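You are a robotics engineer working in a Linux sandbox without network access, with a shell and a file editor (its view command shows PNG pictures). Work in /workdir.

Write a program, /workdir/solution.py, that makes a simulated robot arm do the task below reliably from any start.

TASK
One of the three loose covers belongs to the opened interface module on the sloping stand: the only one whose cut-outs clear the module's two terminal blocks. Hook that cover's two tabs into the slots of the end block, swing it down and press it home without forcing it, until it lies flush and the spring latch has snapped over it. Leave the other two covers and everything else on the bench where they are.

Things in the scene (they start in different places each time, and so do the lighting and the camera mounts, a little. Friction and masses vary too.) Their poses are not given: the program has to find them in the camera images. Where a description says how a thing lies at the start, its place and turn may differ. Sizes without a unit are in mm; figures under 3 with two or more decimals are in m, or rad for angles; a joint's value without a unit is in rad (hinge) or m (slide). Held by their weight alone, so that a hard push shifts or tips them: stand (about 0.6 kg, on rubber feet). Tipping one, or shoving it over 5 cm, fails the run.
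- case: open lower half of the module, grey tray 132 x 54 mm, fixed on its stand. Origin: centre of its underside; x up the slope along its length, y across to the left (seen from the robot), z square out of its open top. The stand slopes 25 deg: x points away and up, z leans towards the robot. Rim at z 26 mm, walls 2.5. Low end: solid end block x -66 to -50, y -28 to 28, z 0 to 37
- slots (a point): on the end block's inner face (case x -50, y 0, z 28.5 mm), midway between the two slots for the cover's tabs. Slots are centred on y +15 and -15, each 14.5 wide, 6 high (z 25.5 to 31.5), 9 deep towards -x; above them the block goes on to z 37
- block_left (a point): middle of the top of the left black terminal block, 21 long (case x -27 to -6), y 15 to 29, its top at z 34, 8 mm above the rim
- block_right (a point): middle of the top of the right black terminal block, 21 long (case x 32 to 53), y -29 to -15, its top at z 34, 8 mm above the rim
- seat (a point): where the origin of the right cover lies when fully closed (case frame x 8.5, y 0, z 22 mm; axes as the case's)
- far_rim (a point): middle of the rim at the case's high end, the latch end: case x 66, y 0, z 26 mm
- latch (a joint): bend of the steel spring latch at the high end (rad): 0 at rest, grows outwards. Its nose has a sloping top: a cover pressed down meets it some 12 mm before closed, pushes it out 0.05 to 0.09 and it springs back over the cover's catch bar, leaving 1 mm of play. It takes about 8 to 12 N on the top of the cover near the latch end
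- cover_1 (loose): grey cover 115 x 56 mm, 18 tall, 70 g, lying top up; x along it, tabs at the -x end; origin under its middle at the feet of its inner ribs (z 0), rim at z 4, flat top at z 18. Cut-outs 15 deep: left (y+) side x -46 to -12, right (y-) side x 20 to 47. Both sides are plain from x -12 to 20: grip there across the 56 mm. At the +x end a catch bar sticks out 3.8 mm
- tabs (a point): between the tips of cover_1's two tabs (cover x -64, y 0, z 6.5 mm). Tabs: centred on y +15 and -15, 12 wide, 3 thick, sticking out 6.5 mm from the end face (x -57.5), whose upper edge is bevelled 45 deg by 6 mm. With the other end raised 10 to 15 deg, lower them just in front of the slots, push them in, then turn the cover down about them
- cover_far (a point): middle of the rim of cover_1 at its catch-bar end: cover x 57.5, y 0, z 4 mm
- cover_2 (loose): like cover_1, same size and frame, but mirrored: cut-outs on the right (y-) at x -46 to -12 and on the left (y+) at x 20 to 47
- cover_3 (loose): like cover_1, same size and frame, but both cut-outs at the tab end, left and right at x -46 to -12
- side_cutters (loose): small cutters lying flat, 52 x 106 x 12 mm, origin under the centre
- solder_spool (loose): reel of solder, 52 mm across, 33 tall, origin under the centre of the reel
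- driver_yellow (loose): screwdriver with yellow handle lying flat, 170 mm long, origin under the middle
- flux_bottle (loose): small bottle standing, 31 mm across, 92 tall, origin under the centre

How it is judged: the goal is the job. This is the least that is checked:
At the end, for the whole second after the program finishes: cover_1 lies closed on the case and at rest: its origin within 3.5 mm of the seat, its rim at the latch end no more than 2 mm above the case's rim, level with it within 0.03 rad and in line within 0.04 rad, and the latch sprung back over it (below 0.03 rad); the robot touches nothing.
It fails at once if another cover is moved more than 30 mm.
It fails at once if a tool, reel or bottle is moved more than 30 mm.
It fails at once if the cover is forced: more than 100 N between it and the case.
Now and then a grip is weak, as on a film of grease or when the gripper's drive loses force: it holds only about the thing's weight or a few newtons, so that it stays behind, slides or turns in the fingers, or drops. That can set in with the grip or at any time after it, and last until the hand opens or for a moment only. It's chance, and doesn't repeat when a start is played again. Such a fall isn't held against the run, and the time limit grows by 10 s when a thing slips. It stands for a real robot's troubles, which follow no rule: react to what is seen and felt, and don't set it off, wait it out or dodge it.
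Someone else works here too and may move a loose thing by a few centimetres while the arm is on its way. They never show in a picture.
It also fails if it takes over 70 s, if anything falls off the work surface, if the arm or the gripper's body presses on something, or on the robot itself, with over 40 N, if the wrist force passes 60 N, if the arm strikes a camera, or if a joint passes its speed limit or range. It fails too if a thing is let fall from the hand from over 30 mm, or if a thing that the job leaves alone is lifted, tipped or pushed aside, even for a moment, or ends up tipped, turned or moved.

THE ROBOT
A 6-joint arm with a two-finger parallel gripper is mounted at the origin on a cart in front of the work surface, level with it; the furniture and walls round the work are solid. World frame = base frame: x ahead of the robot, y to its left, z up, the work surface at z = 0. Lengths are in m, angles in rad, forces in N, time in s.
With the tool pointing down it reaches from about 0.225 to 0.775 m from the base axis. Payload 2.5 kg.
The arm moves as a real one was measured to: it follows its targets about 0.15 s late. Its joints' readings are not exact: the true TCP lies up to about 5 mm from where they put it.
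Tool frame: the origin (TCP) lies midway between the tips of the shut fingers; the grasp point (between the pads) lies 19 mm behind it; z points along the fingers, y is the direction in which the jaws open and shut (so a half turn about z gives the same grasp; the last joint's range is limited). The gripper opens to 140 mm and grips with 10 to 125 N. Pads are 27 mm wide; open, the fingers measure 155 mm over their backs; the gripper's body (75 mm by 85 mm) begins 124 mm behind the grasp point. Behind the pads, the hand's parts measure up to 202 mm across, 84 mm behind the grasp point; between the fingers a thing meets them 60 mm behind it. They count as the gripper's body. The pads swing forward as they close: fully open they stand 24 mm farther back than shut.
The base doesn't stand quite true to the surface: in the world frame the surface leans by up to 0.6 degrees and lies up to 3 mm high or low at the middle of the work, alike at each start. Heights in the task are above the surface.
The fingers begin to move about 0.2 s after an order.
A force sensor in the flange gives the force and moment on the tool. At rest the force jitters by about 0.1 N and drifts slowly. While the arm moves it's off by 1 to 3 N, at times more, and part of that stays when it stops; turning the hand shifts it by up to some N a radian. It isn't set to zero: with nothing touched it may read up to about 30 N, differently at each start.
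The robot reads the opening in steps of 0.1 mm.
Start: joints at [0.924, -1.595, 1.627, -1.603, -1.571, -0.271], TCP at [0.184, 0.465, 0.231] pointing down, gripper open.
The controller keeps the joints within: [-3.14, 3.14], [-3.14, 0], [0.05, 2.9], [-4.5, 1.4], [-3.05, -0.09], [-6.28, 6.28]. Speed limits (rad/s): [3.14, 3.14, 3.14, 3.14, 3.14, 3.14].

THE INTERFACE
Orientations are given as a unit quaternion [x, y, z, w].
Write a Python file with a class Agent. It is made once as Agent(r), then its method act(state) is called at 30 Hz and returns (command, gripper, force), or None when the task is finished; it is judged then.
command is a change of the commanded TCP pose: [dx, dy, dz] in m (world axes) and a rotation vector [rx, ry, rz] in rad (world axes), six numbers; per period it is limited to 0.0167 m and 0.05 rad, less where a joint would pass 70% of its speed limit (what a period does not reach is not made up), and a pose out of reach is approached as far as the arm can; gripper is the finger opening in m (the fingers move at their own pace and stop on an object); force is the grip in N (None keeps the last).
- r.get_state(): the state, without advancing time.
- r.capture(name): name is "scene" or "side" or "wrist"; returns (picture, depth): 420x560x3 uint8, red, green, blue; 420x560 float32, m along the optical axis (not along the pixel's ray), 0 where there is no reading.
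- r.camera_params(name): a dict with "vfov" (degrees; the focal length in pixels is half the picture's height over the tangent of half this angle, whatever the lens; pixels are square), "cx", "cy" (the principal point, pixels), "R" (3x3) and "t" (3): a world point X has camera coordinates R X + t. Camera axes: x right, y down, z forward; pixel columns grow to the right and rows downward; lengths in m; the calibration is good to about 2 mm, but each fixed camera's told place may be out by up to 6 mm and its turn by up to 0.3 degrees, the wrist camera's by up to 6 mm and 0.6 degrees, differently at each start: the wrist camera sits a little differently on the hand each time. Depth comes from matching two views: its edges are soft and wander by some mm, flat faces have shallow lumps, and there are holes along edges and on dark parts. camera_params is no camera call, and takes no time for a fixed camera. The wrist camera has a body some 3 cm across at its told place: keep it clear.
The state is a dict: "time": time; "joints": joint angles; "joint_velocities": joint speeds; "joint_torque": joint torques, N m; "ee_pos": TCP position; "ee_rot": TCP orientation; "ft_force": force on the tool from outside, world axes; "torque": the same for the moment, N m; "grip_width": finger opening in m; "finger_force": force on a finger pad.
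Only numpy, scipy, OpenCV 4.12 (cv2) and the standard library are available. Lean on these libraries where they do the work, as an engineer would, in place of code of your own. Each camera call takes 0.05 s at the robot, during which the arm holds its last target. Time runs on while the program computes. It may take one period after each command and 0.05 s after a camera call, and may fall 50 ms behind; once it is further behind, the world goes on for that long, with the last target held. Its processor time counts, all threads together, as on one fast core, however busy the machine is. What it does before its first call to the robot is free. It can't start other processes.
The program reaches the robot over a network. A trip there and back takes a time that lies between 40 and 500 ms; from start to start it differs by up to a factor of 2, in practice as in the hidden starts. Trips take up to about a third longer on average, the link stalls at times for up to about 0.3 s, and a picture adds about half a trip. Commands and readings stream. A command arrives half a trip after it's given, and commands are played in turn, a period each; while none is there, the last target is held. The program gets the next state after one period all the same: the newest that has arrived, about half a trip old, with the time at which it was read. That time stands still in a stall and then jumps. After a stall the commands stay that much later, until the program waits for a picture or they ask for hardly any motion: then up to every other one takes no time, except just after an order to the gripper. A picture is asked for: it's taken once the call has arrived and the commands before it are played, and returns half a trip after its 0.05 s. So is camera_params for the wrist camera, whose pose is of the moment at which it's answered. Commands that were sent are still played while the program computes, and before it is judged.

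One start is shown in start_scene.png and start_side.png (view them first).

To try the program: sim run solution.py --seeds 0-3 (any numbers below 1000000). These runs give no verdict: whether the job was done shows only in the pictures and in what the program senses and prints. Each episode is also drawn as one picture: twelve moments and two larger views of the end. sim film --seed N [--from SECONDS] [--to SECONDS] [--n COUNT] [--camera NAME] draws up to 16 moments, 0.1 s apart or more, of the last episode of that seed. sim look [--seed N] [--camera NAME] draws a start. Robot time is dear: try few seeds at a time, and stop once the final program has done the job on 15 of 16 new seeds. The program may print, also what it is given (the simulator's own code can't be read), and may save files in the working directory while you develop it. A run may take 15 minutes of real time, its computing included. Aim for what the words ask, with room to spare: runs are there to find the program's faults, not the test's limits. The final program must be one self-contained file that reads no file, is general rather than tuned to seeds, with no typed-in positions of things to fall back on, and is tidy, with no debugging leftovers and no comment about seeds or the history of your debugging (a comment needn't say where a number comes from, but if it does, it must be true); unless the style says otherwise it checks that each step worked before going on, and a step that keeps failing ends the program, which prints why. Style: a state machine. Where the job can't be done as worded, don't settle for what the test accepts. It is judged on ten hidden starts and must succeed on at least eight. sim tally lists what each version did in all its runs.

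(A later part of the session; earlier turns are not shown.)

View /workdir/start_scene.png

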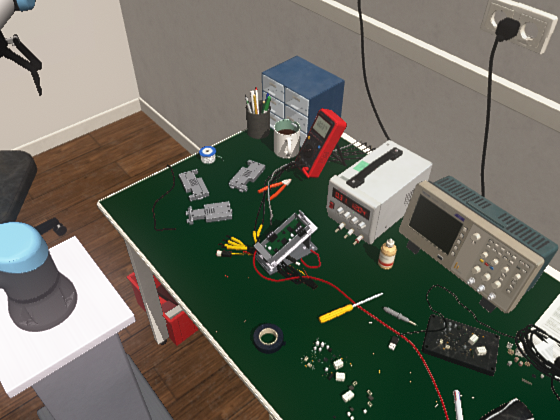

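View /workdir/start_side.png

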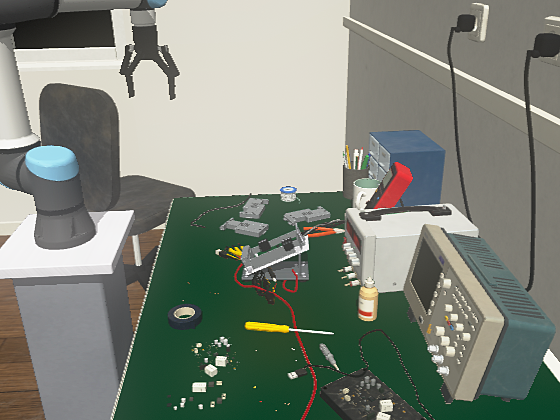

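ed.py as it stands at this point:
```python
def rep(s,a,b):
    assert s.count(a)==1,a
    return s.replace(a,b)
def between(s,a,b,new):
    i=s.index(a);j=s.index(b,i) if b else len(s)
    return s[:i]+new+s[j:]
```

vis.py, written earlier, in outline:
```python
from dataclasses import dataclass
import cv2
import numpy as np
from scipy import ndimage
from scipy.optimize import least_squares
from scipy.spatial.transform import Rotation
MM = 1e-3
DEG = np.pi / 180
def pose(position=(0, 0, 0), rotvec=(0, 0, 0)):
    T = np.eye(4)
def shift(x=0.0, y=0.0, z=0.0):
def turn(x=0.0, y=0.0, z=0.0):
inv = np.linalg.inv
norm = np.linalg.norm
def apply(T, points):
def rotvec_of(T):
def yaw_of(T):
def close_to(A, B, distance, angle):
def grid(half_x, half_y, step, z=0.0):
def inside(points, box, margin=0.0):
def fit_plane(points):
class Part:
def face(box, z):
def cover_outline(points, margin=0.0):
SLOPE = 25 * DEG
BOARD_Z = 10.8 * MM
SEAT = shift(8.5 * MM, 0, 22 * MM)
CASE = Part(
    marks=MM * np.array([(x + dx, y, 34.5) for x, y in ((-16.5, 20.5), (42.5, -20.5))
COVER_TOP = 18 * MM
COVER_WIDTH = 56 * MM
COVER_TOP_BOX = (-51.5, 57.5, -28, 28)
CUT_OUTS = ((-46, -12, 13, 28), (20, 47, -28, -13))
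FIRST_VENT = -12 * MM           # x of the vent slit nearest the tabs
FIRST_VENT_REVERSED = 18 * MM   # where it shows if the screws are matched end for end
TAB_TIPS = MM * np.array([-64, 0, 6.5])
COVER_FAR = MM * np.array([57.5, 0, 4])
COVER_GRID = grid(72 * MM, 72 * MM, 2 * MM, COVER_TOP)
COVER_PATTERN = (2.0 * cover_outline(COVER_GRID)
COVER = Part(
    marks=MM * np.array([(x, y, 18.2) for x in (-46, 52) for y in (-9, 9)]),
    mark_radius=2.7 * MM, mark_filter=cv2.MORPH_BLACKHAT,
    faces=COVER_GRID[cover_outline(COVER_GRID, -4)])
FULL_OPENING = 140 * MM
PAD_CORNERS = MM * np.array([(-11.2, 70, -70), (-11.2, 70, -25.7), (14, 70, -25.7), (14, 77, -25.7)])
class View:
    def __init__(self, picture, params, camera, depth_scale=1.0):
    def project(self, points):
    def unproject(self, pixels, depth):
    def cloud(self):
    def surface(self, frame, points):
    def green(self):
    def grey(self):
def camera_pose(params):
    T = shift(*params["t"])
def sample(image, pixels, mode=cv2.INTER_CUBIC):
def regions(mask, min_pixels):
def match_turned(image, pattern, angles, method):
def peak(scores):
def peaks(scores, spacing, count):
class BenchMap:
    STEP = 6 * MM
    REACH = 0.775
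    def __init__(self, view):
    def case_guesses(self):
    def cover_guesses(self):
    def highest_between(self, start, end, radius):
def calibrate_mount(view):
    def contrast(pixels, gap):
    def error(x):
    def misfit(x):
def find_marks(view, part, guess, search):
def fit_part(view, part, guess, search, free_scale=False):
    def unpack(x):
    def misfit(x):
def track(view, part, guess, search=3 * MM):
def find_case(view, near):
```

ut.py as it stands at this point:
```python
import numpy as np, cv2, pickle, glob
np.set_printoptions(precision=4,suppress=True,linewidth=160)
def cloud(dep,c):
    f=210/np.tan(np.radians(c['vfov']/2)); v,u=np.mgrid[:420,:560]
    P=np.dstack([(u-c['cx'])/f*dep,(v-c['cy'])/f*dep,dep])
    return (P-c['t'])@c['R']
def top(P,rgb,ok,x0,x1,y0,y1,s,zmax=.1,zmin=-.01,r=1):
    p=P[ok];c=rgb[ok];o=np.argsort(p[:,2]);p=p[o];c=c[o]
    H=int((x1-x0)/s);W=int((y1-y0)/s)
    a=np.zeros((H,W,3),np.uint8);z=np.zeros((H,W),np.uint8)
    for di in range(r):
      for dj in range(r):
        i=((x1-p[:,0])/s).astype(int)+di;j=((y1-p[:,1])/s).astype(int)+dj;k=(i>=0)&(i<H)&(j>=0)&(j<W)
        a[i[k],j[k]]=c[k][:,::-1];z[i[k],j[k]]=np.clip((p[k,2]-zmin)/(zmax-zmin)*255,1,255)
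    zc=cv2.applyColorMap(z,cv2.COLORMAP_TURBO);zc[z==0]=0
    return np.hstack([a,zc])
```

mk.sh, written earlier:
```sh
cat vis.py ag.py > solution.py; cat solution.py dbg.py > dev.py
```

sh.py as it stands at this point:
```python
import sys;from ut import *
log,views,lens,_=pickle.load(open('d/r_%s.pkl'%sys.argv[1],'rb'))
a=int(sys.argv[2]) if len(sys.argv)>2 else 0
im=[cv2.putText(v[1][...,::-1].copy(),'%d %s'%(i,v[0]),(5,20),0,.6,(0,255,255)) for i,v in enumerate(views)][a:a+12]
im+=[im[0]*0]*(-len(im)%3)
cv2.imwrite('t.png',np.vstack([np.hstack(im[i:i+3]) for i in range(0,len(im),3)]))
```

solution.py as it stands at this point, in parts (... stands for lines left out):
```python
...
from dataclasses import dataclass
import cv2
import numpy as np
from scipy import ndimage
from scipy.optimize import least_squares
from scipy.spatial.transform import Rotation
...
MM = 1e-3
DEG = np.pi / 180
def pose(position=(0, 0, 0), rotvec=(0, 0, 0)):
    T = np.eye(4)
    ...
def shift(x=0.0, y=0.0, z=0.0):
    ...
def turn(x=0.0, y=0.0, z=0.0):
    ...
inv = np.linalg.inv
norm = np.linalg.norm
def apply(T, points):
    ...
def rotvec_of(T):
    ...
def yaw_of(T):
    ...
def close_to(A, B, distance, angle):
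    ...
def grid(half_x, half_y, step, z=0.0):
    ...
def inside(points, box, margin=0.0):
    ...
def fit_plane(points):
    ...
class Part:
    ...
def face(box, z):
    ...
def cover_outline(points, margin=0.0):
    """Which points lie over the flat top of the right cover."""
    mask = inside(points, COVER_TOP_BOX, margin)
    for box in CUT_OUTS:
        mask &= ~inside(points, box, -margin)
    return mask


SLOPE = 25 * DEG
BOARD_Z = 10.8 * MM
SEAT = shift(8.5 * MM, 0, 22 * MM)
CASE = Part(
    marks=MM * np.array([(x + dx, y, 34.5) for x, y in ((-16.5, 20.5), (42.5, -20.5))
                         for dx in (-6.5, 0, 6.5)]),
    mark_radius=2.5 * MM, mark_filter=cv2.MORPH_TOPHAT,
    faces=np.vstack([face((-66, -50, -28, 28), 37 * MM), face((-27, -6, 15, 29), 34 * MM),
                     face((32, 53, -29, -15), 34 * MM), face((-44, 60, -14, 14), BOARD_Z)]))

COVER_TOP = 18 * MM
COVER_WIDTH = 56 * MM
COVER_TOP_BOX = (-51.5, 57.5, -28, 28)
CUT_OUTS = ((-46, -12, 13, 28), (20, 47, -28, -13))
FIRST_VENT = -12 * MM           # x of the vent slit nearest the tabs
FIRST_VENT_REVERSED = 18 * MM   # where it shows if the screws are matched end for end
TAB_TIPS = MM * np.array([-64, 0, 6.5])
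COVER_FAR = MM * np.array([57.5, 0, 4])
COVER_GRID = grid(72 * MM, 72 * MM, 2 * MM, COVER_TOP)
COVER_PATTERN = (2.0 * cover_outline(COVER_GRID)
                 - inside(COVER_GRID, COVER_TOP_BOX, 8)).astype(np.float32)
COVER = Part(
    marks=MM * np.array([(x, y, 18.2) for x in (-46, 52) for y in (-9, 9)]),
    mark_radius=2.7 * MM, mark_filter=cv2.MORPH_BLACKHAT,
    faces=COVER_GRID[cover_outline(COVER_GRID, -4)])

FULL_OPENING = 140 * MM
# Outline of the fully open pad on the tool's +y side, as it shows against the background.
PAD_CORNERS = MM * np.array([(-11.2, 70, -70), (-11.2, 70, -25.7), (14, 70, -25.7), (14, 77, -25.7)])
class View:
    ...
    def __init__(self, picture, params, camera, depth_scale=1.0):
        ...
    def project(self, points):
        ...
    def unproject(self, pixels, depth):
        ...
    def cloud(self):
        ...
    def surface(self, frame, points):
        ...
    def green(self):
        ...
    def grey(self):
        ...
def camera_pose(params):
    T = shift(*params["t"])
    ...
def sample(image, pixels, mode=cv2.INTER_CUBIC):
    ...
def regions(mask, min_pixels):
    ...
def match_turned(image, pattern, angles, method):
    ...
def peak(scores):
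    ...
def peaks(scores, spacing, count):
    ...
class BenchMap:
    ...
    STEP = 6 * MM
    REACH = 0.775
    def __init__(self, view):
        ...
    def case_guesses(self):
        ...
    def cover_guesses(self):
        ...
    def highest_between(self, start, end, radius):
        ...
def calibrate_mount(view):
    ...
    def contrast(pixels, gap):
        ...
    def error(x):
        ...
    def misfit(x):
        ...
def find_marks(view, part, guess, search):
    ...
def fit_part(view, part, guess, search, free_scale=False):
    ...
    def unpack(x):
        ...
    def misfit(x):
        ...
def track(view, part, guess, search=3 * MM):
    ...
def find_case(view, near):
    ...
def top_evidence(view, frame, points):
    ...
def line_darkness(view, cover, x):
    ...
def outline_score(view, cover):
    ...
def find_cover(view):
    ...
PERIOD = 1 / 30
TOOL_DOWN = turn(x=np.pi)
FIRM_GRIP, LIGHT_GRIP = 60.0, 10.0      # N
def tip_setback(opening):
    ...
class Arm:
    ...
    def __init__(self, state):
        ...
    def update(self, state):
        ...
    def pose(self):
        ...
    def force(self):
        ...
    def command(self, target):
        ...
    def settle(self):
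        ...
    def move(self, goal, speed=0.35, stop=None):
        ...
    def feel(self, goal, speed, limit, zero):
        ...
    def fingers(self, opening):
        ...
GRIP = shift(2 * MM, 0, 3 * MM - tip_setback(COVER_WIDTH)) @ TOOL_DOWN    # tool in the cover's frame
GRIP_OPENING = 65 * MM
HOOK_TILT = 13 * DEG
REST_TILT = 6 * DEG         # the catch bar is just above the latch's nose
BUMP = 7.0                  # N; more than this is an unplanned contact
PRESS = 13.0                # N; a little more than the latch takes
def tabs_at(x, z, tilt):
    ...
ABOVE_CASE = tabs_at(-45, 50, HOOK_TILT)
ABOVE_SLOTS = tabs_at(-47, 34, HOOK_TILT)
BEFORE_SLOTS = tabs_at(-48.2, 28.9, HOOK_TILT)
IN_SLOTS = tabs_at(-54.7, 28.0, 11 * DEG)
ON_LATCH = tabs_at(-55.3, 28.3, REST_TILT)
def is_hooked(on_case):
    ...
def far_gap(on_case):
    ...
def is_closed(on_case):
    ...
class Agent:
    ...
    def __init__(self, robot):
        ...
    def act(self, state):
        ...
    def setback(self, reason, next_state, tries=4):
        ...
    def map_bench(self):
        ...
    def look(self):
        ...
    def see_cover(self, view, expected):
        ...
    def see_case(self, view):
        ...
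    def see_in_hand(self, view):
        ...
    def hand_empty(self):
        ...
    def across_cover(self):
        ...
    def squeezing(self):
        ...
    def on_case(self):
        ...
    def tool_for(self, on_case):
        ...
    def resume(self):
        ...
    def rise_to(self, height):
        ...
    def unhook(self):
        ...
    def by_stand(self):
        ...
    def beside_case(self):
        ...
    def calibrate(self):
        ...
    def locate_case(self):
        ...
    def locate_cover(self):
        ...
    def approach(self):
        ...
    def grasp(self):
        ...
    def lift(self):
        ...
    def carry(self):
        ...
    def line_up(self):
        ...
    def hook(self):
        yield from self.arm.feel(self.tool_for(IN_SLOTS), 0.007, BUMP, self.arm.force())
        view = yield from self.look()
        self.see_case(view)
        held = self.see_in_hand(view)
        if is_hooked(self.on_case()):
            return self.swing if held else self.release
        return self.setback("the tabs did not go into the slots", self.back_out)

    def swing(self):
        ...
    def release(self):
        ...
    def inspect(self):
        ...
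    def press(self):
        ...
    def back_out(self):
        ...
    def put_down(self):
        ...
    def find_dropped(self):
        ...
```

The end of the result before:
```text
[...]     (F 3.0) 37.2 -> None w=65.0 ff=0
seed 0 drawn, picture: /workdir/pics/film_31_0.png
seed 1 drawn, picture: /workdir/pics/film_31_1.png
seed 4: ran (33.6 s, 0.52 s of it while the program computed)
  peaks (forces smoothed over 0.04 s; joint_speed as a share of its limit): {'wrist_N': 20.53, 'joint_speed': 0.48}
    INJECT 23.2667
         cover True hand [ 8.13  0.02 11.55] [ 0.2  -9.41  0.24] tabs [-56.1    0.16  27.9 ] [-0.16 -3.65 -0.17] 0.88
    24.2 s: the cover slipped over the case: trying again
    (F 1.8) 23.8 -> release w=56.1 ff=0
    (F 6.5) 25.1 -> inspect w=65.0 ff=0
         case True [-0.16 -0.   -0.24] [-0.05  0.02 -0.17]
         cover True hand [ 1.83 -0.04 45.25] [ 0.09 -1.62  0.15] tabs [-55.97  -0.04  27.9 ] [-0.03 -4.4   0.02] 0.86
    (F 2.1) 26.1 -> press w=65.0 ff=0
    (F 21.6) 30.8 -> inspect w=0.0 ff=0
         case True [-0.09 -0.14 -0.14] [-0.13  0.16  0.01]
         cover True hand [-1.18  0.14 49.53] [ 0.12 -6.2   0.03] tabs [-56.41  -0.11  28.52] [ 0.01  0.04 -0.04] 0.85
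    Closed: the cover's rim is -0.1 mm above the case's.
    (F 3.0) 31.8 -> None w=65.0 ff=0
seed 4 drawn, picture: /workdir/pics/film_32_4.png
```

```bash
cd /workdir; python3 - <<'E'
from ed import *
s=open('ag.py').read()
s=rep(s,"return self.swing if held else self.release","return self.swing if held and far_gap(self.on_case()) > far_gap(ON_LATCH) else self.release")
s=s.replace("ON_LATCH","AT_LATCH")
open('ag.py','w').write(s)
from vis import *
import pickle
o=[]
for tag in('2.561','0.537','2.138','2.331','0.789','1.520'):
    log,views,lens,_=pickle.load(open('d/r_%s.pkl'%tag,'rb'));c=[]
    for w in views[-2:]:
        v=View(w[1:3],lens,w[3]);T=track(v,CASE,w[4])
        im=cv2.remap(w[1],v.project(apply(T@shift(.066),grid(.018,.025,.000125,.045))).astype(np.float32),None,cv2.INTER_CUBIC)[...,::-1].copy()
        for x in(70,74,78): im[::6,144+(x-66)*8]=(0,0,255)
        c.append(im)
    o.append(np.vstack(c))
cv2.imwrite('t.png',np.hstack(o))
E
sh mk.sh; awk 'length>110{print FILENAME": "FNR": "length}' solution.py; sed -n '/- moving/,$p' solution.py
```

View /workdir/t.png

```text
solution.py: 610: 111
solution.py: 758: 111
# ---------------------------------------------------------------- moving

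PERIOD = 1 / 30
TOOL_DOWN = turn(x=np.pi)
FIRM_GRIP, LIGHT_GRIP = 60.0, 10.0      # N


def tip_setback(opening):
    """How far the finger tips stand behind the TCP: they swing on 100 mm links."""
    return 0.1 * (np.sqrt(1 - 0.05 ** 2) - np.sqrt(1 - (opening / 0.2 - 0.05) ** 2))


class Arm:
    """Motions as generators that yield one command per period."""

    def __init__(self, state):
        self.state = state
        self.stale = 0
        self.target = self.pose()
        self.yaw = yaw_of(self.target)
        self.opening = FULL_OPENING
        self.grip_force = FIRM_GRIP

    def update(self, state):
        self.stale = self.stale + 1 if state["time"] == self.state["time"] else 0
        self.state = state

    def pose(self):
        return pose(self.state["ee_pos"], Rotation.from_quat(self.state["ee_rot"]).as_rotvec())

    def force(self):
        return np.array(self.state["ft_force"])

    def command(self, target):
        change = np.r_[target[:3, 3] - self.target[:3, 3], rotvec_of(target @ inv(self.target))]
        self.yaw = np.unwrap([self.yaw, yaw_of(target)])[1]
        self.target = target
        return change, self.opening, self.grip_force

    def settle(self):
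        """Wait until the arm has caught up; if it never does, take its pose as the target."""
        resting = 0
        for _ in range(round(1.8 / PERIOD)):
            yield self.command(self.target)
            still = abs(self.state["joint_velocities"]).max() < 0.01
            resting = resting + (self.stale == 0) if still else 0
            play = 10 if resting > 12 else 1    # a light touch deflects the arm a little
            if still and close_to(self.pose(), self.target, play * 0.2 * MM, play * 0.1 * DEG):
                return
        self.target = self.pose()

    def move(self, goal, speed=0.35, stop=None):
        """Smooth straight move that never winds up the wrist. False if `stop` cut it short."""
        start, start_yaw = self.target, self.yaw
        goal_yaw = np.unwrap([start_yaw, yaw_of(goal)])[1]
        if abs(goal_yaw) > 4.0:
            goal_yaw = yaw_of(goal)
        lean = rotvec_of(turn(z=-start_yaw) @ start)
        more_lean = rotvec_of(turn(z=-goal_yaw) @ goal @ inv(turn(*lean)))
        way = goal[:3, 3] - start[:3, 3]
        angle = np.hypot(goal_yaw - start_yaw, 1.5 * norm(more_lean))
        seconds = max(np.pi / 2 * max(norm(way) / speed, angle / 1.4, (angle + norm(way) / 0.35) / 2.0),
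                      np.sqrt(norm(way) / 0.25), np.sqrt(angle), 0.2)
        for u in 0.5 - 0.5 * np.cos(np.linspace(0, np.pi, int(seconds / PERIOD) + 2)[1:]):
            if stop is not None and stop():
                return False
            yield self.command(pose(start[:3, 3] + u * way, (0, 0, start_yaw + u * (goal_yaw - start_yaw)))
                               @ turn(*(u * more_lean)) @ turn(*lean))
        return True

    def feel(self, goal, speed, limit, zero):
        """Creep to the goal, but ease off and return False if the force gets `limit` from `zero`."""
        start = self.target
        way, rotvec = goal[:3, 3] - start[:3, 3], rotvec_of(inv(start) @ goal)
        steps = int(max(norm(way), 0.06 * norm(rotvec)) / (speed * PERIOD)) + 1
        for u in np.arange(1, steps + 1) / steps:
            while self.stale > 2:
                yield self.command(self.target)
            if norm(self.force() - zero) > limit:
                yield self.command(self.pose())
                return False
            yield self.command(shift(*(u * way)) @ start @ turn(*(u * rotvec)))
        return True

    def fingers(self, opening):
        """Order an opening and wait until the fingers are there or have stopped on something."""
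        self.opening = opening
        since, width = self.state["time"] + 0.7, self.state["grip_width"]
        while abs(self.state["grip_width"] - opening) > MM and self.state["time"] < since + 0.25:
            yield self.command(self.target)
            if abs(self.state["grip_width"] - width) > 0.3 * MM:
                since, width = self.state["time"], self.state["grip_width"]


# ---------------------------------------------------------------- the job

GRIP = shift(2 * MM, 0, 3 * MM - tip_setback(COVER_WIDTH)) @ TOOL_DOWN    # tool in the cover's frame
GRIP_OPENING = 65 * MM
HOOK_TILT = 13 * DEG
REST_TILT = 6 * DEG         # the catch bar is just above the latch's nose
BUMP = 7.0                  # N; more than this is an unplanned contact
PRESS = 13.0                # N; a little more than the latch takes


def tabs_at(x, z, tilt):
    """The cover's pose in the case frame, with its tab tips at (x, z) mm and its far end raised."""
    return shift(x * MM, 0, z * MM) @ turn(y=-tilt) @ shift(*-TAB_TIPS)


ABOVE_CASE = tabs_at(-45, 50, HOOK_TILT)
ABOVE_SLOTS = tabs_at(-47, 34, HOOK_TILT)
BEFORE_SLOTS = tabs_at(-48.2, 28.9, HOOK_TILT)
IN_SLOTS = tabs_at(-54.7, 28.0, 11 * DEG)
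AT_LATCH = tabs_at(-55.3, 28.3, REST_TILT)


def is_hooked(on_case):
    x, y, z = apply(on_case, TAB_TIPS) / MM
    return -58 < x < -53 and abs(y) < 2.5 and 26 < z < 31 and abs(yaw_of(on_case)) < 3 * DEG


def far_gap(on_case):
    return apply(on_case, COVER_FAR)[2] - 26 * MM


def is_closed(on_case):
    return is_hooked(on_case) and close_to(on_case, SEAT, 2.5 * MM, 0.03) and far_gap(on_case) < 1.6 * MM


class Agent:
    """State machine: each state is a generator of commands that returns the next state."""

    def __init__(self, robot):
        self.robot = robot
        self.arm = Arm(robot.get_state())
        self.lens = robot.camera_params("wrist")
        self.mount = inv(self.arm.pose()) @ camera_pose(self.lens)
        self.depth_scale = 1.0
        self.bench = None
        self.case = None
        self.cover = None           # where the cover was last seen
        self.in_hand = None         # the cover in the tool frame
        self.lay_down = None        # a known free place for the cover on the bench
        self.presses = 0
        self.setbacks = {}
        self.running = self.calibrate()

    def act(self, state):
        self.arm.update(state)
        while self.running is not None:
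            try:
                return next(self.running)
            except StopIteration as finished:
                self.running = finished.value and finished.value()
        return None

    # Helpers

    def setback(self, reason, next_state, tries=4):
        """The state to recover in, or None once the same step has failed too often."""
        self.setbacks[reason] = self.setbacks.get(reason, 0) + 1
        give_up = self.setbacks[reason] >= tries
        print(f"{self.arm.state['time']:.1f} s: {reason}: {'giving up' if give_up else 'trying again'}")
        return None if give_up else next_state

    def map_bench(self):
        params = self.robot.camera_params("scene")
        self.bench = BenchMap(View(self.robot.capture("scene"), params, camera_pose(params)))

    def look(self):
        yield from self.arm.settle()
        picture = self.robot.capture("wrist")
        self.arm.update(self.robot.get_state())
        return View(picture, self.lens, self.arm.pose() @ self.mount, self.depth_scale)

    def see_cover(self, view, expected):
        """Update the cover's pose from a view; False if it does not show."""
        cover = track(view, COVER, expected)
        if cover is None or outline_score(view, cover) < 0.7 or not close_to(cover, expected, 4 * MM, 2 * DEG):
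            cover = find_cover(view)
        if cover is not None:
            self.cover = cover
        return cover is not None

    def see_case(self, view):
        """Update the case's pose from a view; False if too little of it shows."""
        case = track(view, CASE, self.case)
        if case is not None:
            self.case = case
        return case is not None

    def see_in_hand(self, view):
        """Update where the cover sits in the fingers; False if that is no grip to work with."""
        if self.hand_empty() or not self.see_cover(view, self.arm.pose() @ self.in_hand):
            return False
        self.in_hand = inv(self.arm.pose()) @ self.cover
        return self.across_cover() and close_to(inv(self.in_hand), GRIP, 13 * MM, 15 * DEG)

    def hand_empty(self):
        """Whether the fingers hold nothing, or at most a corner of the cover."""
        return self.arm.state["grip_width"] < COVER_WIDTH / 2

    def across_cover(self):
        """Whether the fingers span the cover's full width, less what the pads give."""
        return -7 * MM < self.arm.state["grip_width"] - COVER_WIDTH < 3 * MM

    def squeezing(self):
        return self.arm.state["finger_force"] > self.arm.grip_force / 2

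    def on_case(self):
        return inv(self.case) @ self.cover

    def tool_for(self, on_case):
        """The target that takes the held cover to a pose on the case, from an arm at rest."""
        return self.case @ on_case @ inv(self.arm.pose() @ self.in_hand) @ self.arm.target

    def resume(self):
        """The state that takes up the job from where the loose cover lies."""
        return self.inspect if is_hooked(self.on_case()) else self.approach

    def rise_to(self, height):
        if self.arm.target[2, 3] < height:
            yield from self.arm.move(shift(z=height - self.arm.target[2, 3]) @ self.arm.target)

    def unhook(self):
        """If the held cover's tabs are at the slots, free them, and the far end from the latch."""
        tabs = apply(self.on_case(), TAB_TIPS)
        if inside(tabs, (-58, -49, -5, 5)) and 24 * MM < tabs[2] < 33 * MM:
            yield from self.arm.feel(self.tool_for(BEFORE_SLOTS), 0.015, 2 * BUMP, self.arm.force())

    def by_stand(self):
        return norm(self.cover[:2, 3] - self.case[:2, 3]) < 0.13

    def beside_case(self):
        """A level pose on the bench, in line with the stand and clear of it on the cover's side."""
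        side = np.copysign(0.14, self.on_case()[1, 3])
        return pose((*self.case[:2, 3], 0), (0, 0, yaw_of(self.case))) @ shift(y=side)

    # States

    def calibrate(self):
        yield from self.arm.fingers(FULL_OPENING)
        mount = calibrate_mount(View(self.robot.capture("wrist"), self.lens, self.mount))
        if mount is None:
            yield from self.arm.move(self.arm.target @ turn(z=0.4))
            yield from self.arm.settle()
            return self.setback("the pads do not show in the wrist camera", self.calibrate)
        self.mount = mount
        self.map_bench()
        return self.locate_case

    def locate_case(self):
        known = [] if self.case is None else [self.case]
        for guess in known + self.bench.case_guesses():
            for roll in (0.0, 10 * DEG):
                yield from self.rise_to(0.15)
                yield from self.arm.move(guess @ turn(x=roll) @ shift(0.02, 0, 0.12) @ TOOL_DOWN)
                found = find_case((yield from self.look()), guess[:3, 3])
                if found is not None:
                    self.case = found[0]
                    self.depth_scale *= found[1]
                    return self.locate_cover
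        self.map_bench()
        return self.setback("the case was not found", self.locate_case, tries=2)

    def locate_cover(self):
        self.arm.opening = FULL_OPENING
        yield from self.rise_to(0.15)
        if self.cover is not None:
            self.map_bench()
        places = self.bench.cover_guesses()
        if places:
            places.insert(0, np.mean(places, 0))
        if self.cover is not None:
            places.insert(0, self.cover[:3, 3])
        for place in places + [self.case[:3, 3]]:
            yield from self.arm.move(shift(place[0] - 0.04, place[1], 0.21) @ TOOL_DOWN)
            cover = find_cover((yield from self.look()))
            if cover is not None:
                self.cover = cover
                return self.resume()
        return self.setback("the right cover was not found lying top up", self.locate_cover, tries=2)

    def approach(self):
        """Come down over the cover, looking again until it lies right under the fingers."""
        if self.cover[2, 2] < np.cos(55 * DEG):
            return self.setback("the cover lies too steeply to be gripped", self.locate_cover)
        self.arm.opening = GRIP_OPENING
        over = self.cover @ shift(z=0.04) @ GRIP
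        if not close_to(over, self.arm.target, 0.07, 40 * DEG):
            yield from self.rise_to(0.15)
            yield from self.arm.move(shift(z=max(0.15 - over[2, 3], 0)) @ over)
        for _ in range(4):
            aimed_at = self.cover
            yield from self.arm.move(aimed_at @ shift(z=0.035) @ GRIP)
            if not self.see_cover((yield from self.look()), aimed_at):
                break
            if close_to(self.cover, aimed_at, 5 * MM, 4 * DEG):
                return self.grasp
        return self.setback("lost sight of the cover", self.locate_cover)

    def grasp(self):
        aimed_at = self.cover
        self.arm.grip_force = FIRM_GRIP
        yield from self.arm.fingers(GRIP_OPENING)
        zero = self.arm.force()
        yield from self.arm.move(aimed_at @ shift(z=0.022) @ GRIP)
        if not (yield from self.arm.feel(aimed_at @ GRIP, 0.012 if self.by_stand() else 0.025, BUMP, zero)):
            yield from self.arm.move(self.arm.target @ shift(z=-2 * MM))
        if (self.see_cover((yield from self.look()), aimed_at)
                and close_to(self.cover @ shift(z=3 * MM) @ GRIP, self.arm.pose(), 5.5 * MM, 4 * DEG)):
            yield from self.arm.fingers(0.0)
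            if self.across_cover() and self.squeezing():
                self.in_hand = inv(self.arm.pose()) @ self.cover
                if self.lay_down is None:
                    self.lay_down = self.cover
                return self.lift
            yield from self.arm.fingers(GRIP_OPENING)
        yield from self.arm.move(aimed_at @ shift(z=0.035) @ GRIP)
        return self.setback("no firm grip on the cover", self.approach)

    def lift(self):
        gripped = self.in_hand
        yield from self.unhook()
        yield from self.arm.move(self.arm.target @ shift(z=-0.025), speed=0.08)
        held = self.see_in_hand((yield from self.look()))
        if held and self.squeezing() and (self.by_stand() or close_to(self.in_hand, gripped, 3 * MM, 3 * DEG)):
            return self.carry
        return self.setback("the cover slipped on lifting", self.put_down)

    def carry(self):
        """Keep the cover low and level as far as the stand, then bring it over the case."""
        here, goal = self.cover[:3, 3], self.case @ ABOVE_CASE
        clear = goal[2, 3] + 0.03
        if close_to(self.cover, goal, 0.035, 20 * DEG):
            route = []
        elif self.by_stand():
            route = [shift(z=clear - here[2]) @ self.cover, shift(z=0.03) @ goal]
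        else:
            beside = self.beside_case()
            low = max(self.bench.highest_between(here, beside[:3, 3], 0.07) + 0.02, 0.055)
            route = [shift(z=low - here[2]) @ self.cover, shift(z=low) @ beside, shift(z=clear) @ beside]
        for cover in route + [goal]:
            arrived = yield from self.arm.move(cover @ inv(self.in_hand), speed=0.25,
                                               stop=lambda: not self.across_cover())
            if not arrived:
                break
        view = yield from self.look()
        if self.see_in_hand(view) and arrived:
            self.see_case(view)
            return self.line_up
        return self.setback("the cover slipped on the way", self.put_down)

    def line_up(self):
        """Lower the tabs in front of the slots, correcting by sight at each stop."""
        for goal, speed, tolerance in ((ABOVE_SLOTS, 0.04, 2 * MM), (BEFORE_SLOTS, 0.02, 0.6 * MM)):
            for _ in range(4):
                if not (yield from self.arm.feel(self.tool_for(goal), speed, BUMP, self.arm.force())):
                    return self.setback("the cover met something above the slots", self.back_out)
                view = yield from self.look()
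                if not self.see_in_hand(view):
                    return self.setback("the cover slipped over the case", self.back_out)
                if not self.see_case(view) and goal is BEFORE_SLOTS:
                    return self.setback("the case does not show through the cut-outs", self.back_out)
                if close_to(self.on_case() @ shift(*TAB_TIPS), goal @ shift(*TAB_TIPS), tolerance, 1.5 * DEG):
                    break
            else:
                return self.setback("the tabs would not line up with the slots", self.back_out)
        return self.hook

    def hook(self):
        yield from self.arm.feel(self.tool_for(IN_SLOTS), 0.007, BUMP, self.arm.force())
        view = yield from self.look()
        self.see_case(view)
        held = self.see_in_hand(view)
        if is_hooked(self.on_case()):
            return self.swing if held and far_gap(self.on_case()) > far_gap(AT_LATCH) else self.release
        return self.setback("the tabs did not go into the slots", self.back_out)

    def swing(self):
        """Turn the cover down about its tabs until it is about to meet the latch."""
        yield from self.arm.feel(self.tool_for(AT_LATCH), 0.008, BUMP, self.arm.force())
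        yield from self.arm.settle()
        self.cover = self.arm.pose() @ self.in_hand
        return self.release

    def release(self):
        yield from self.arm.fingers(GRIP_OPENING)
        yield from self.arm.move(self.arm.target @ shift(z=-0.03))
        return self.inspect

    def inspect(self):
        """With the hand clear of it, see how the cover lies on the case."""
        yield from self.arm.move(self.case @ SEAT @ shift(0, 0, 0.05) @ turn(y=-REST_TILT) @ TOOL_DOWN)
        yield from self.arm.fingers(GRIP_OPENING)
        view = yield from self.look()
        if not self.see_case(view):
            return self.setback("the case is not where it was", self.locate_case)
        if not self.see_cover(view, self.cover):
            return self.setback("the cover is not on the case", self.locate_cover)
        if is_closed(self.on_case()):
            print(f"Closed: the cover's rim is {far_gap(self.on_case()) / MM:.1f} mm above the case's.")
            return None
        if not is_hooked(self.on_case()):
            return self.setback("the cover is not hooked in", self.approach)
        return self.setback("the cover did not latch", self.press) if self.presses else self.press

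    def press(self):
        """Press the latch end home with the shut finger tips."""
        limit = PRESS + 4 * self.presses
        self.presses += 1
        spot = shift(40 * MM, 0, COVER_TOP)
        home = self.case @ SEAT @ spot @ TOOL_DOWN
        raised = (inv(SEAT) @ self.on_case() @ spot)[2, 3] - COVER_TOP
        self.arm.opening = 0.0
        yield from self.arm.move(home @ shift(z=-raised - 0.012))
        yield from self.arm.fingers(0.0)
        yield from self.arm.settle()
        zero = self.arm.force()
        yield from self.arm.move(home @ shift(z=-raised - 3 * MM))
        if (yield from self.arm.feel(home @ shift(z=-3 * MM), 0.008, limit + 4, zero)):
            yield from self.arm.feel(home @ shift(z=4 * MM), 0.003, limit, zero)
        yield from self.arm.move(home @ shift(z=-0.03))
        self.arm.opening = GRIP_OPENING
        self.cover = self.case @ SEAT
        return self.inspect

    def back_out(self):
        """Take the cover off the case again, unless it has slid into the slots by itself."""
        if self.hand_empty():
            return self.find_dropped
        if is_hooked(self.on_case()):
            return self.release
        yield from self.unhook()
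        yield from self.arm.move(shift(*(0.04 * self.case[:3, 2])) @ self.arm.target, speed=0.05)
        return self.put_down

    def put_down(self):
        """Lay a badly held cover back on the bench so as to grip it afresh."""
        view = yield from self.look()
        if self.hand_empty():
            return self.find_dropped
        hanging = 0.065
        goal = self.lay_down @ GRIP
        if self.see_cover(view, self.arm.pose() @ self.in_hand):
            # The hand leans to undo part of the cover's turn; the bench levels the rest.
            self.in_hand = inv(self.arm.pose()) @ self.cover
            twist = rotvec_of(GRIP @ self.in_hand)
            rest = twist * (1 - 15 * DEG / max(norm(twist), 15 * DEG))
            hanging *= np.sin(norm(rest))
            goal = self.lay_down @ turn(*rest) @ inv(self.in_hand)
        if norm(goal[:2, 3] - self.arm.target[:2, 3]) > 0.04:
            height = hanging + 0.03 + self.bench.highest_between(self.arm.target[:3, 3], goal[:3, 3], 0.08)
            yield from self.rise_to(height)
            yield from self.arm.move(shift(z=height) @ goal, stop=self.hand_empty)
        yield from self.arm.move(shift(z=hanging + 0.012) @ goal, stop=self.hand_empty)
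        yield from self.arm.settle()
        if self.hand_empty():
            return self.find_dropped
        self.arm.grip_force = LIGHT_GRIP
        yield from self.arm.feel(shift(z=MM) @ goal, 0.02, BUMP, self.arm.force())
        yield from self.arm.fingers(GRIP_OPENING)
        yield from self.arm.move(self.arm.target @ shift(z=-0.035))
        self.cover = self.lay_down
        return self.approach

    def find_dropped(self):
        """Look for a cover that has left the fingers, first right below them."""
        self.cover = self.arm.target @ self.in_hand
        yield from self.arm.fingers(self.arm.state["grip_width"] + 8 * MM)
        yield from self.arm.move(self.arm.target @ shift(z=-0.03))
        yield from self.arm.fingers(FULL_OPENING)
        if self.see_cover((yield from self.look()), self.cover):
            return self.resume()
        return self.locate_cover
```

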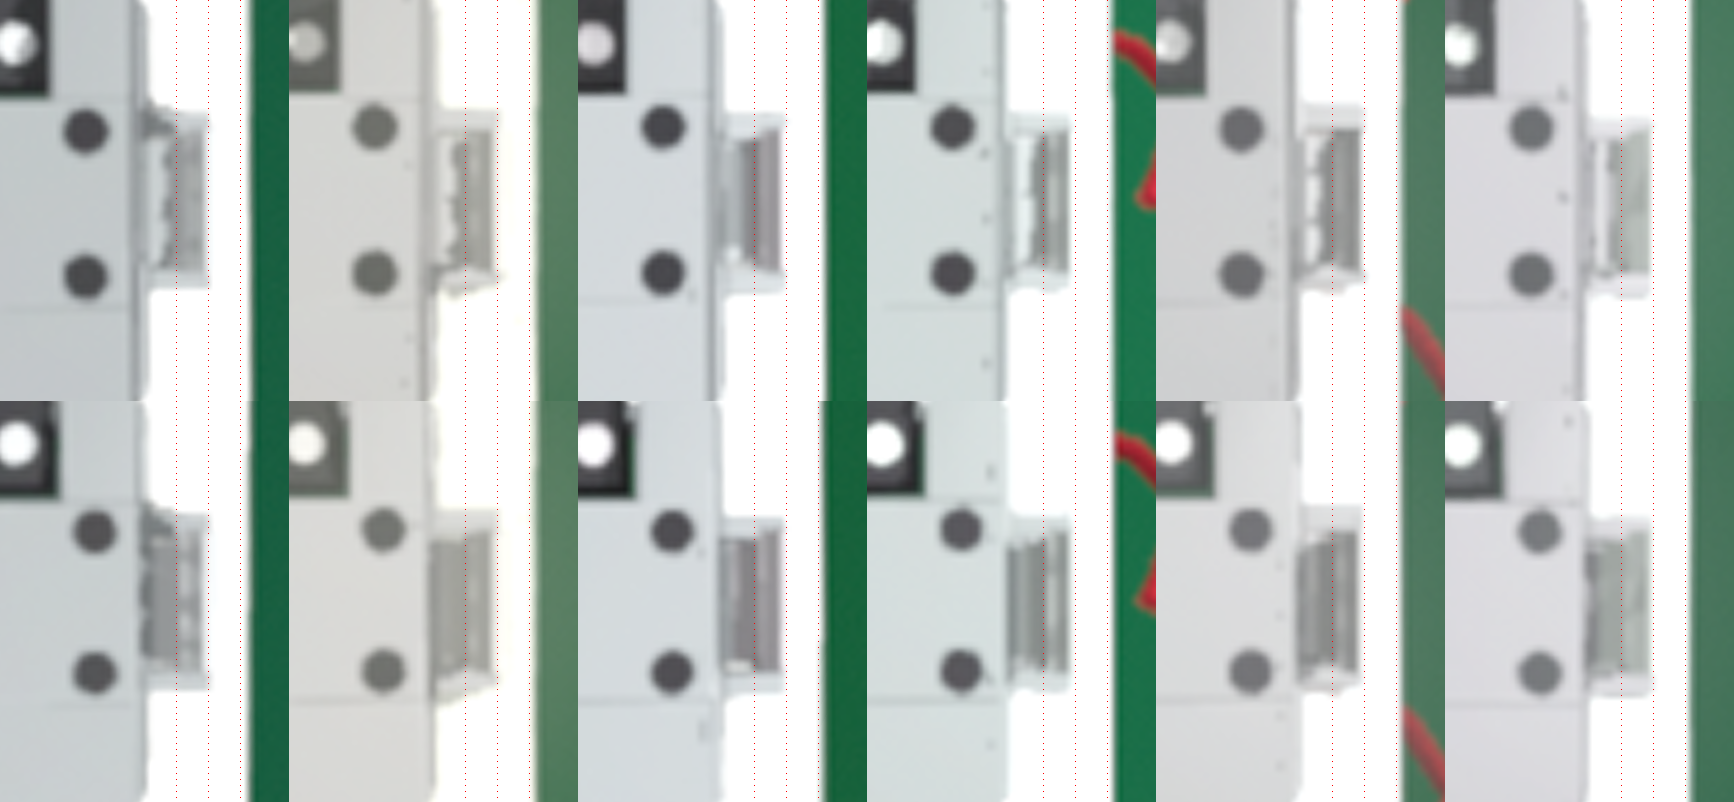

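```bash
cd /workdir; python3 - <<'E'
from ed import *
s=open('ag.py').read()
s=rep(s,'''    return is_hooked(on_case) and close_to(on_case, SEAT, 2.5 * MM, 0.03) and far_gap(on_case) < 1.6 * MM''','''    """Flush on the seat, and so low that the catch bar is under the latch's nose."""
    return is_hooked(on_case) and close_to(on_case, SEAT, 2.5 * MM, 0.03) and far_gap(on_case) < 0.8 * MM''')
s=rep(s,"        case = track(view, CASE, self.case)\n","""        # With fewer than five screws in sight, a wide search could land one screw off.
        in_sight = len(find_marks(view, CASE, self.case, 9 * MM)[0])
        case = track(view, CASE, self.case, 9 * MM if in_sight >= 5 else 3 * MM)
""")
s=rep(s,"        if cover is None or outline_score(view, cover) < 0.7 or not close_to(cover, expected, 4 * MM, 2 * DEG):","        if (cover is None or outline_score(view, cover) < GOOD_OUTLINE\n                or not close_to(cover, expected, 4 * MM, 2 * DEG)):")
s=rep(s,"        if held and self.squeezing() and (self.by_stand() or close_to(self.in_hand, gripped, 3 * MM, 3 * DEG)):","        steady = self.by_stand() or close_to(self.in_hand, gripped, 3 * MM, 3 * DEG)\n        if held and steady and self.squeezing():")
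open('ag.py','w').write(s)
s=open('vis.py').read()
s=rep(s,"None, 0.7","None, GOOD_OUTLINE")
s=rep(s,"COVER = Part(","GOOD_OUTLINE = 0.7              # least agreement with that pattern, out of 1\nCOVER = Part(")
open('vis.py','w').write(s)
E
sh mk.sh; sim run solution.py --seeds 100-107
```

```text
seed 100: ran (37.2 s, 0.34 s of it while the program computed)
  peaks (forces smoothed over 0.04 s; joint_speed as a share of its limit): {'wrist_N': 17.73, 'joint_speed': 0.45}
  printed:
    14.1 s: no firm grip on the cover: trying again
    Closed: the cover's rim is -0.1 mm above the case's.
seed 101: ran (37.48 s, 0.38 s of it while the program computed)
  peaks (forces smoothed over 0.04 s; joint_speed as a share of its limit): {'wrist_N': 21.22, 'joint_speed': 0.4}
  printed:
    Closed: the cover's rim is -0.2 mm above the case's.
seed 102: ran (32.33 s, 0.63 s of it while the program computed)
  peaks (forces smoothed over 0.04 s; joint_speed as a share of its limit): {'wrist_N': 18.59, 'joint_speed': 0.51}; upsets: ['cover_1 was moved 26 mm at 7.8 s']
  printed:
    Closed: the cover's rim is -0.3 mm above the case's.
seed 103: ran (33.12 s, 0.51 s of it while the program computed)
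  peaks (forces smoothed over 0.04 s; joint_speed as a share of its limit): {'wrist_N': 17.79, 'joint_speed': 0.42}; upsets: ['cover_1 was moved 18 mm at 2.8 s']
  printed:
    Closed: the cover's rim is -0.3 mm above the case's.
seed 104: ran (37.17 s, 0.82 s of it while the program computed)
  peaks (forces smoothed over 0.04 s; joint_speed as a share of its limit): {'wrist_N': 16.51, 'joint_speed': 0.43}
  printed:
    Closed: the cover's rim is -0.1 mm above the case's.
seed 105: ran (39.23 s, 0.72 s of it while the program computed)
  peaks (forces smoothed over 0.04 s; joint_speed as a share of its limit): {'wrist_N': 19.97, 'joint_speed': 0.43}; upsets: ['cover_1 was moved 29 mm at 7.5 s']
  printed:
    9.8 s: lost sight of the cover: trying again
    Closed: the cover's rim is -0.4 mm above the case's.
seed 106: ran (36.46 s, 0.29 s of it while the program computed)
  peaks (forces smoothed over 0.04 s; joint_speed as a share of its limit): {'wrist_N': 20.41, 'joint_speed': 0.44}
  printed:
    Closed: the cover's rim is -0.1 mm above the case's.
seed 107: ran (40.37 s, 0.33 s of it while the program computed)
  peaks (forces smoothed over 0.04 s; joint_speed as a share of its limit): {'wrist_N': 19.51, 'joint_speed': 0.53}
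  printed:
    15.3 s: the cover slipped on lifting: trying again
    Closed: the cover's rim is -0.5 mm above the case's.
seed 100 drawn, picture: /workdir/pics/film_40_100.png
seed 101 drawn, picture: /workdir/pics/film_40_101.png
seed 102 drawn, picture: /workdir/pics/film_40_102.png
seed 103 drawn, picture: /workdir/pics/film_40_103.png
seed 104 drawn, picture: /workdir/pics/film_40_104.png
seed 105 drawn, picture: /workdir/pics/film_40_105.png
seed 106 drawn, picture: /workdir/pics/film_40_106.png
seed 107 drawn, picture: /workdir/pics/film_40_107.png
8 run
```

```bash
cd /workdir; sim run solution.py --seeds 108-115; python3 -c "
from ut import *
o=[]
for s in range(100,116):
    im=cv2.imread(sorted(glob.glob('pics/film_*_%d.png'%s))[-1])
    a=cv2.resize(im[800:1060,200:400],(200,260));b=cv2.resize(im[850:1080,760:1010],(283,260))
    o.append(cv2.putText(cv2.convertScaleAbs(np.hstack([a,b]),alpha=1.5),str(s),(3,18),0,.6,(0,255,255)))
cv2.imwrite('t.png',np.vstack([np.hstack(o[i:i+4]) for i in range(0,16,4)]))"; sim tally
```

View /workdir/t.png

```text
seed 108: ran (32.35 s, 0.34 s of it while the program computed)
  peaks (forces smoothed over 0.04 s; joint_speed as a share of its limit): {'wrist_N': 20.79, 'joint_speed': 0.52}; upsets: ['cover_1 was moved 27 mm at 3.2 s']
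  printed:
    Closed: the cover's rim is -0.2 mm above the case's.
seed 109: ran (36.06 s, 0.28 s of it while the program computed)
  peaks (forces smoothed over 0.04 s; joint_speed as a share of its limit): {'wrist_N': 19.5, 'joint_speed': 0.45}
  printed:
    Closed: the cover's rim is -0.2 mm above the case's.
seed 110: ran (34.69 s, 0.34 s of it while the program computed)
  peaks (forces smoothed over 0.04 s; joint_speed as a share of its limit): {'wrist_N': 19.78, 'joint_speed': 0.45}
  printed:
    Closed: the cover's rim is -0.7 mm above the case's.
seed 111: ran (33.13 s, 0.24 s of it while the program computed)
  peaks (forces smoothed over 0.04 s; joint_speed as a share of its limit): {'wrist_N': 18.53, 'joint_speed': 0.45}
  printed:
    Closed: the cover's rim is -0.4 mm above the case's.
seed 112: ran (37.63 s, 0.27 s of it while the program computed)
  peaks (forces smoothed over 0.04 s; joint_speed as a share of its limit): {'wrist_N': 19.47, 'joint_speed': 0.5}
  printed:
    Closed: the cover's rim is -0.4 mm above the case's.
seed 113: ran (33.71 s, 0.26 s of it while the program computed)
  peaks (forces smoothed over 0.04 s; joint_speed as a share of its limit): {'wrist_N': 20.72, 'joint_speed': 0.52}
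  printed:
    Closed: the cover's rim is -0.0 mm above the case's.
seed 114: ran (33.62 s, 0.27 s of it while the program computed)
  peaks (forces smoothed over 0.04 s; joint_speed as a share of its limit): {'wrist_N': 15.39, 'joint_speed': 0.45}
  printed:
    Closed: the cover's rim is -0.1 mm above the case's.
seed 115: ran (33.9 s, 0.27 s of it while the program computed)
  peaks (forces smoothed over 0.04 s; joint_speed as a share of its limit): {'wrist_N': 16.77, 'joint_speed': 0.46}
  printed:
    Closed: the cover's rim is -0.3 mm above the case's.
seed 108 drawn, picture: /workdir/pics/film_48_108.png
seed 109 drawn, picture: /workdir/pics/film_48_109.png
seed 110 drawn, picture: /workdir/pics/film_48_110.png
seed 111 drawn, picture: /workdir/pics/film_48_111.png
seed 112 drawn, picture: /workdir/pics/film_48_112.png
seed 113 drawn, picture: /workdir/pics/film_48_113.png
seed 114 drawn, picture: /workdir/pics/film_48_114.png
seed 115 drawn, picture: /workdir/pics/film_48_115.png
8 run
version 1, probe.py: 4 runs, on seeds 0-3; peak wrist force 0 N, highest fall 0 mm, largest shift of a thing to be left alone 0 mm
version 2, probe.py: 2 runs, on seeds 0-1; peak wrist force 2 N, highest fall 0 mm, largest shift of a thing to be left alone 0 mm
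version 3, dev.py: 1 runs, on seeds 0; peak wrist force 25 N, highest fall 0 mm, largest shift of a thing to be left alone 0 mm
version 4, dev.py: 4 runs, on seeds 1-4; peak wrist force 25 N, highest fall 1 mm, largest shift of a thing to be left alone 0 mm
version 5, dev.py: 6 runs, on seeds 5-10; peak wrist force 23 N, highest fall 1 mm, largest shift of a thing to be left alone 0 mm
version 6, probe.py: 2 runs, on seeds 5-6; peak wrist force 0 N, highest fall 0 mm, largest shift of a thing to be left alone 0 mm
version 7, dev.py: 6 runs, on seeds 6,11-15; peak wrist force 25 N, highest fall 1 mm, largest shift of a thing to be left alone 0 mm
version 8, devi.py: 4 runs, on seeds 0-1,4,10; peak wrist force 23 N, highest fall 39 mm, largest shift of a thing to be left alone 8 mm
version 9, devi.py: 3 runs, on seeds 0-1,4; peak wrist force 20 N, highest fall 4 mm, largest shift of a thing to be left alone 0 mm
version 10, solution.py as it stands: 16 runs, on seeds 100-115; peak wrist force 21 N, highest fall 1 mm, largest shift of a thing to be left alone 0 mm
```

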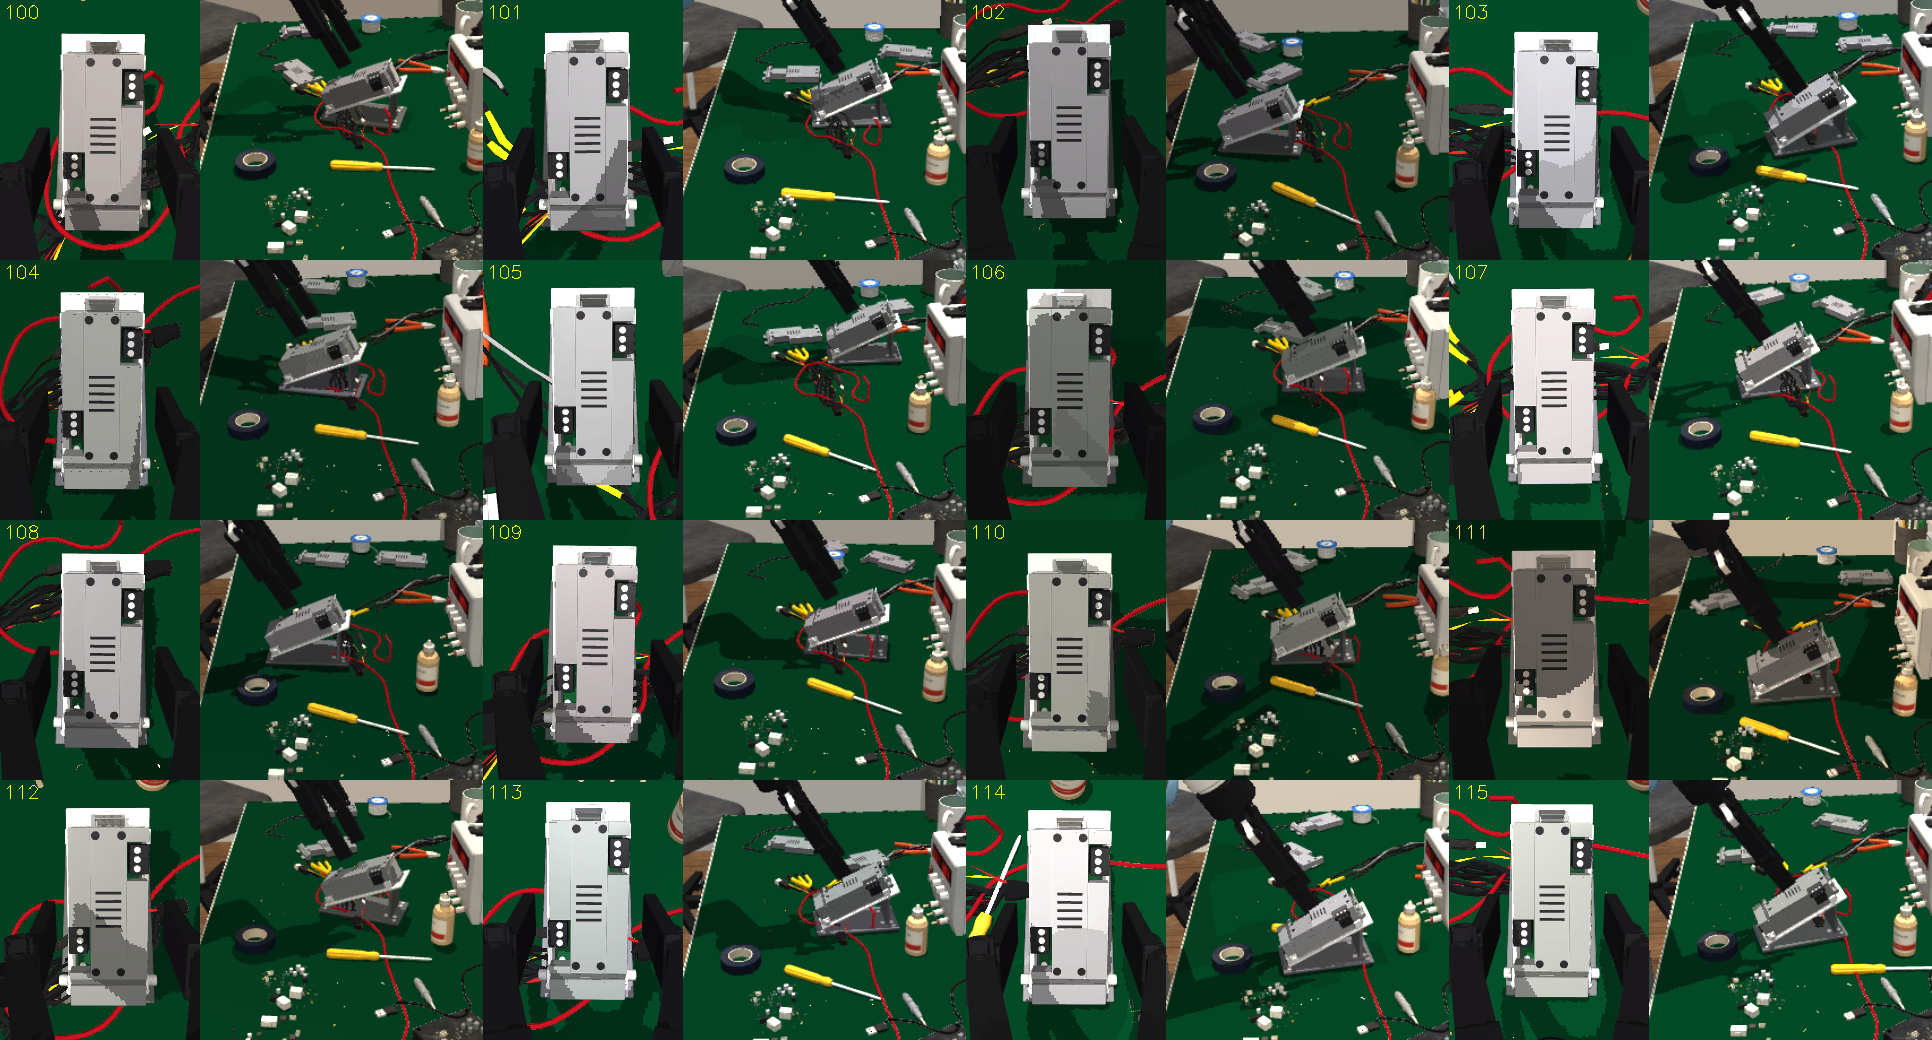

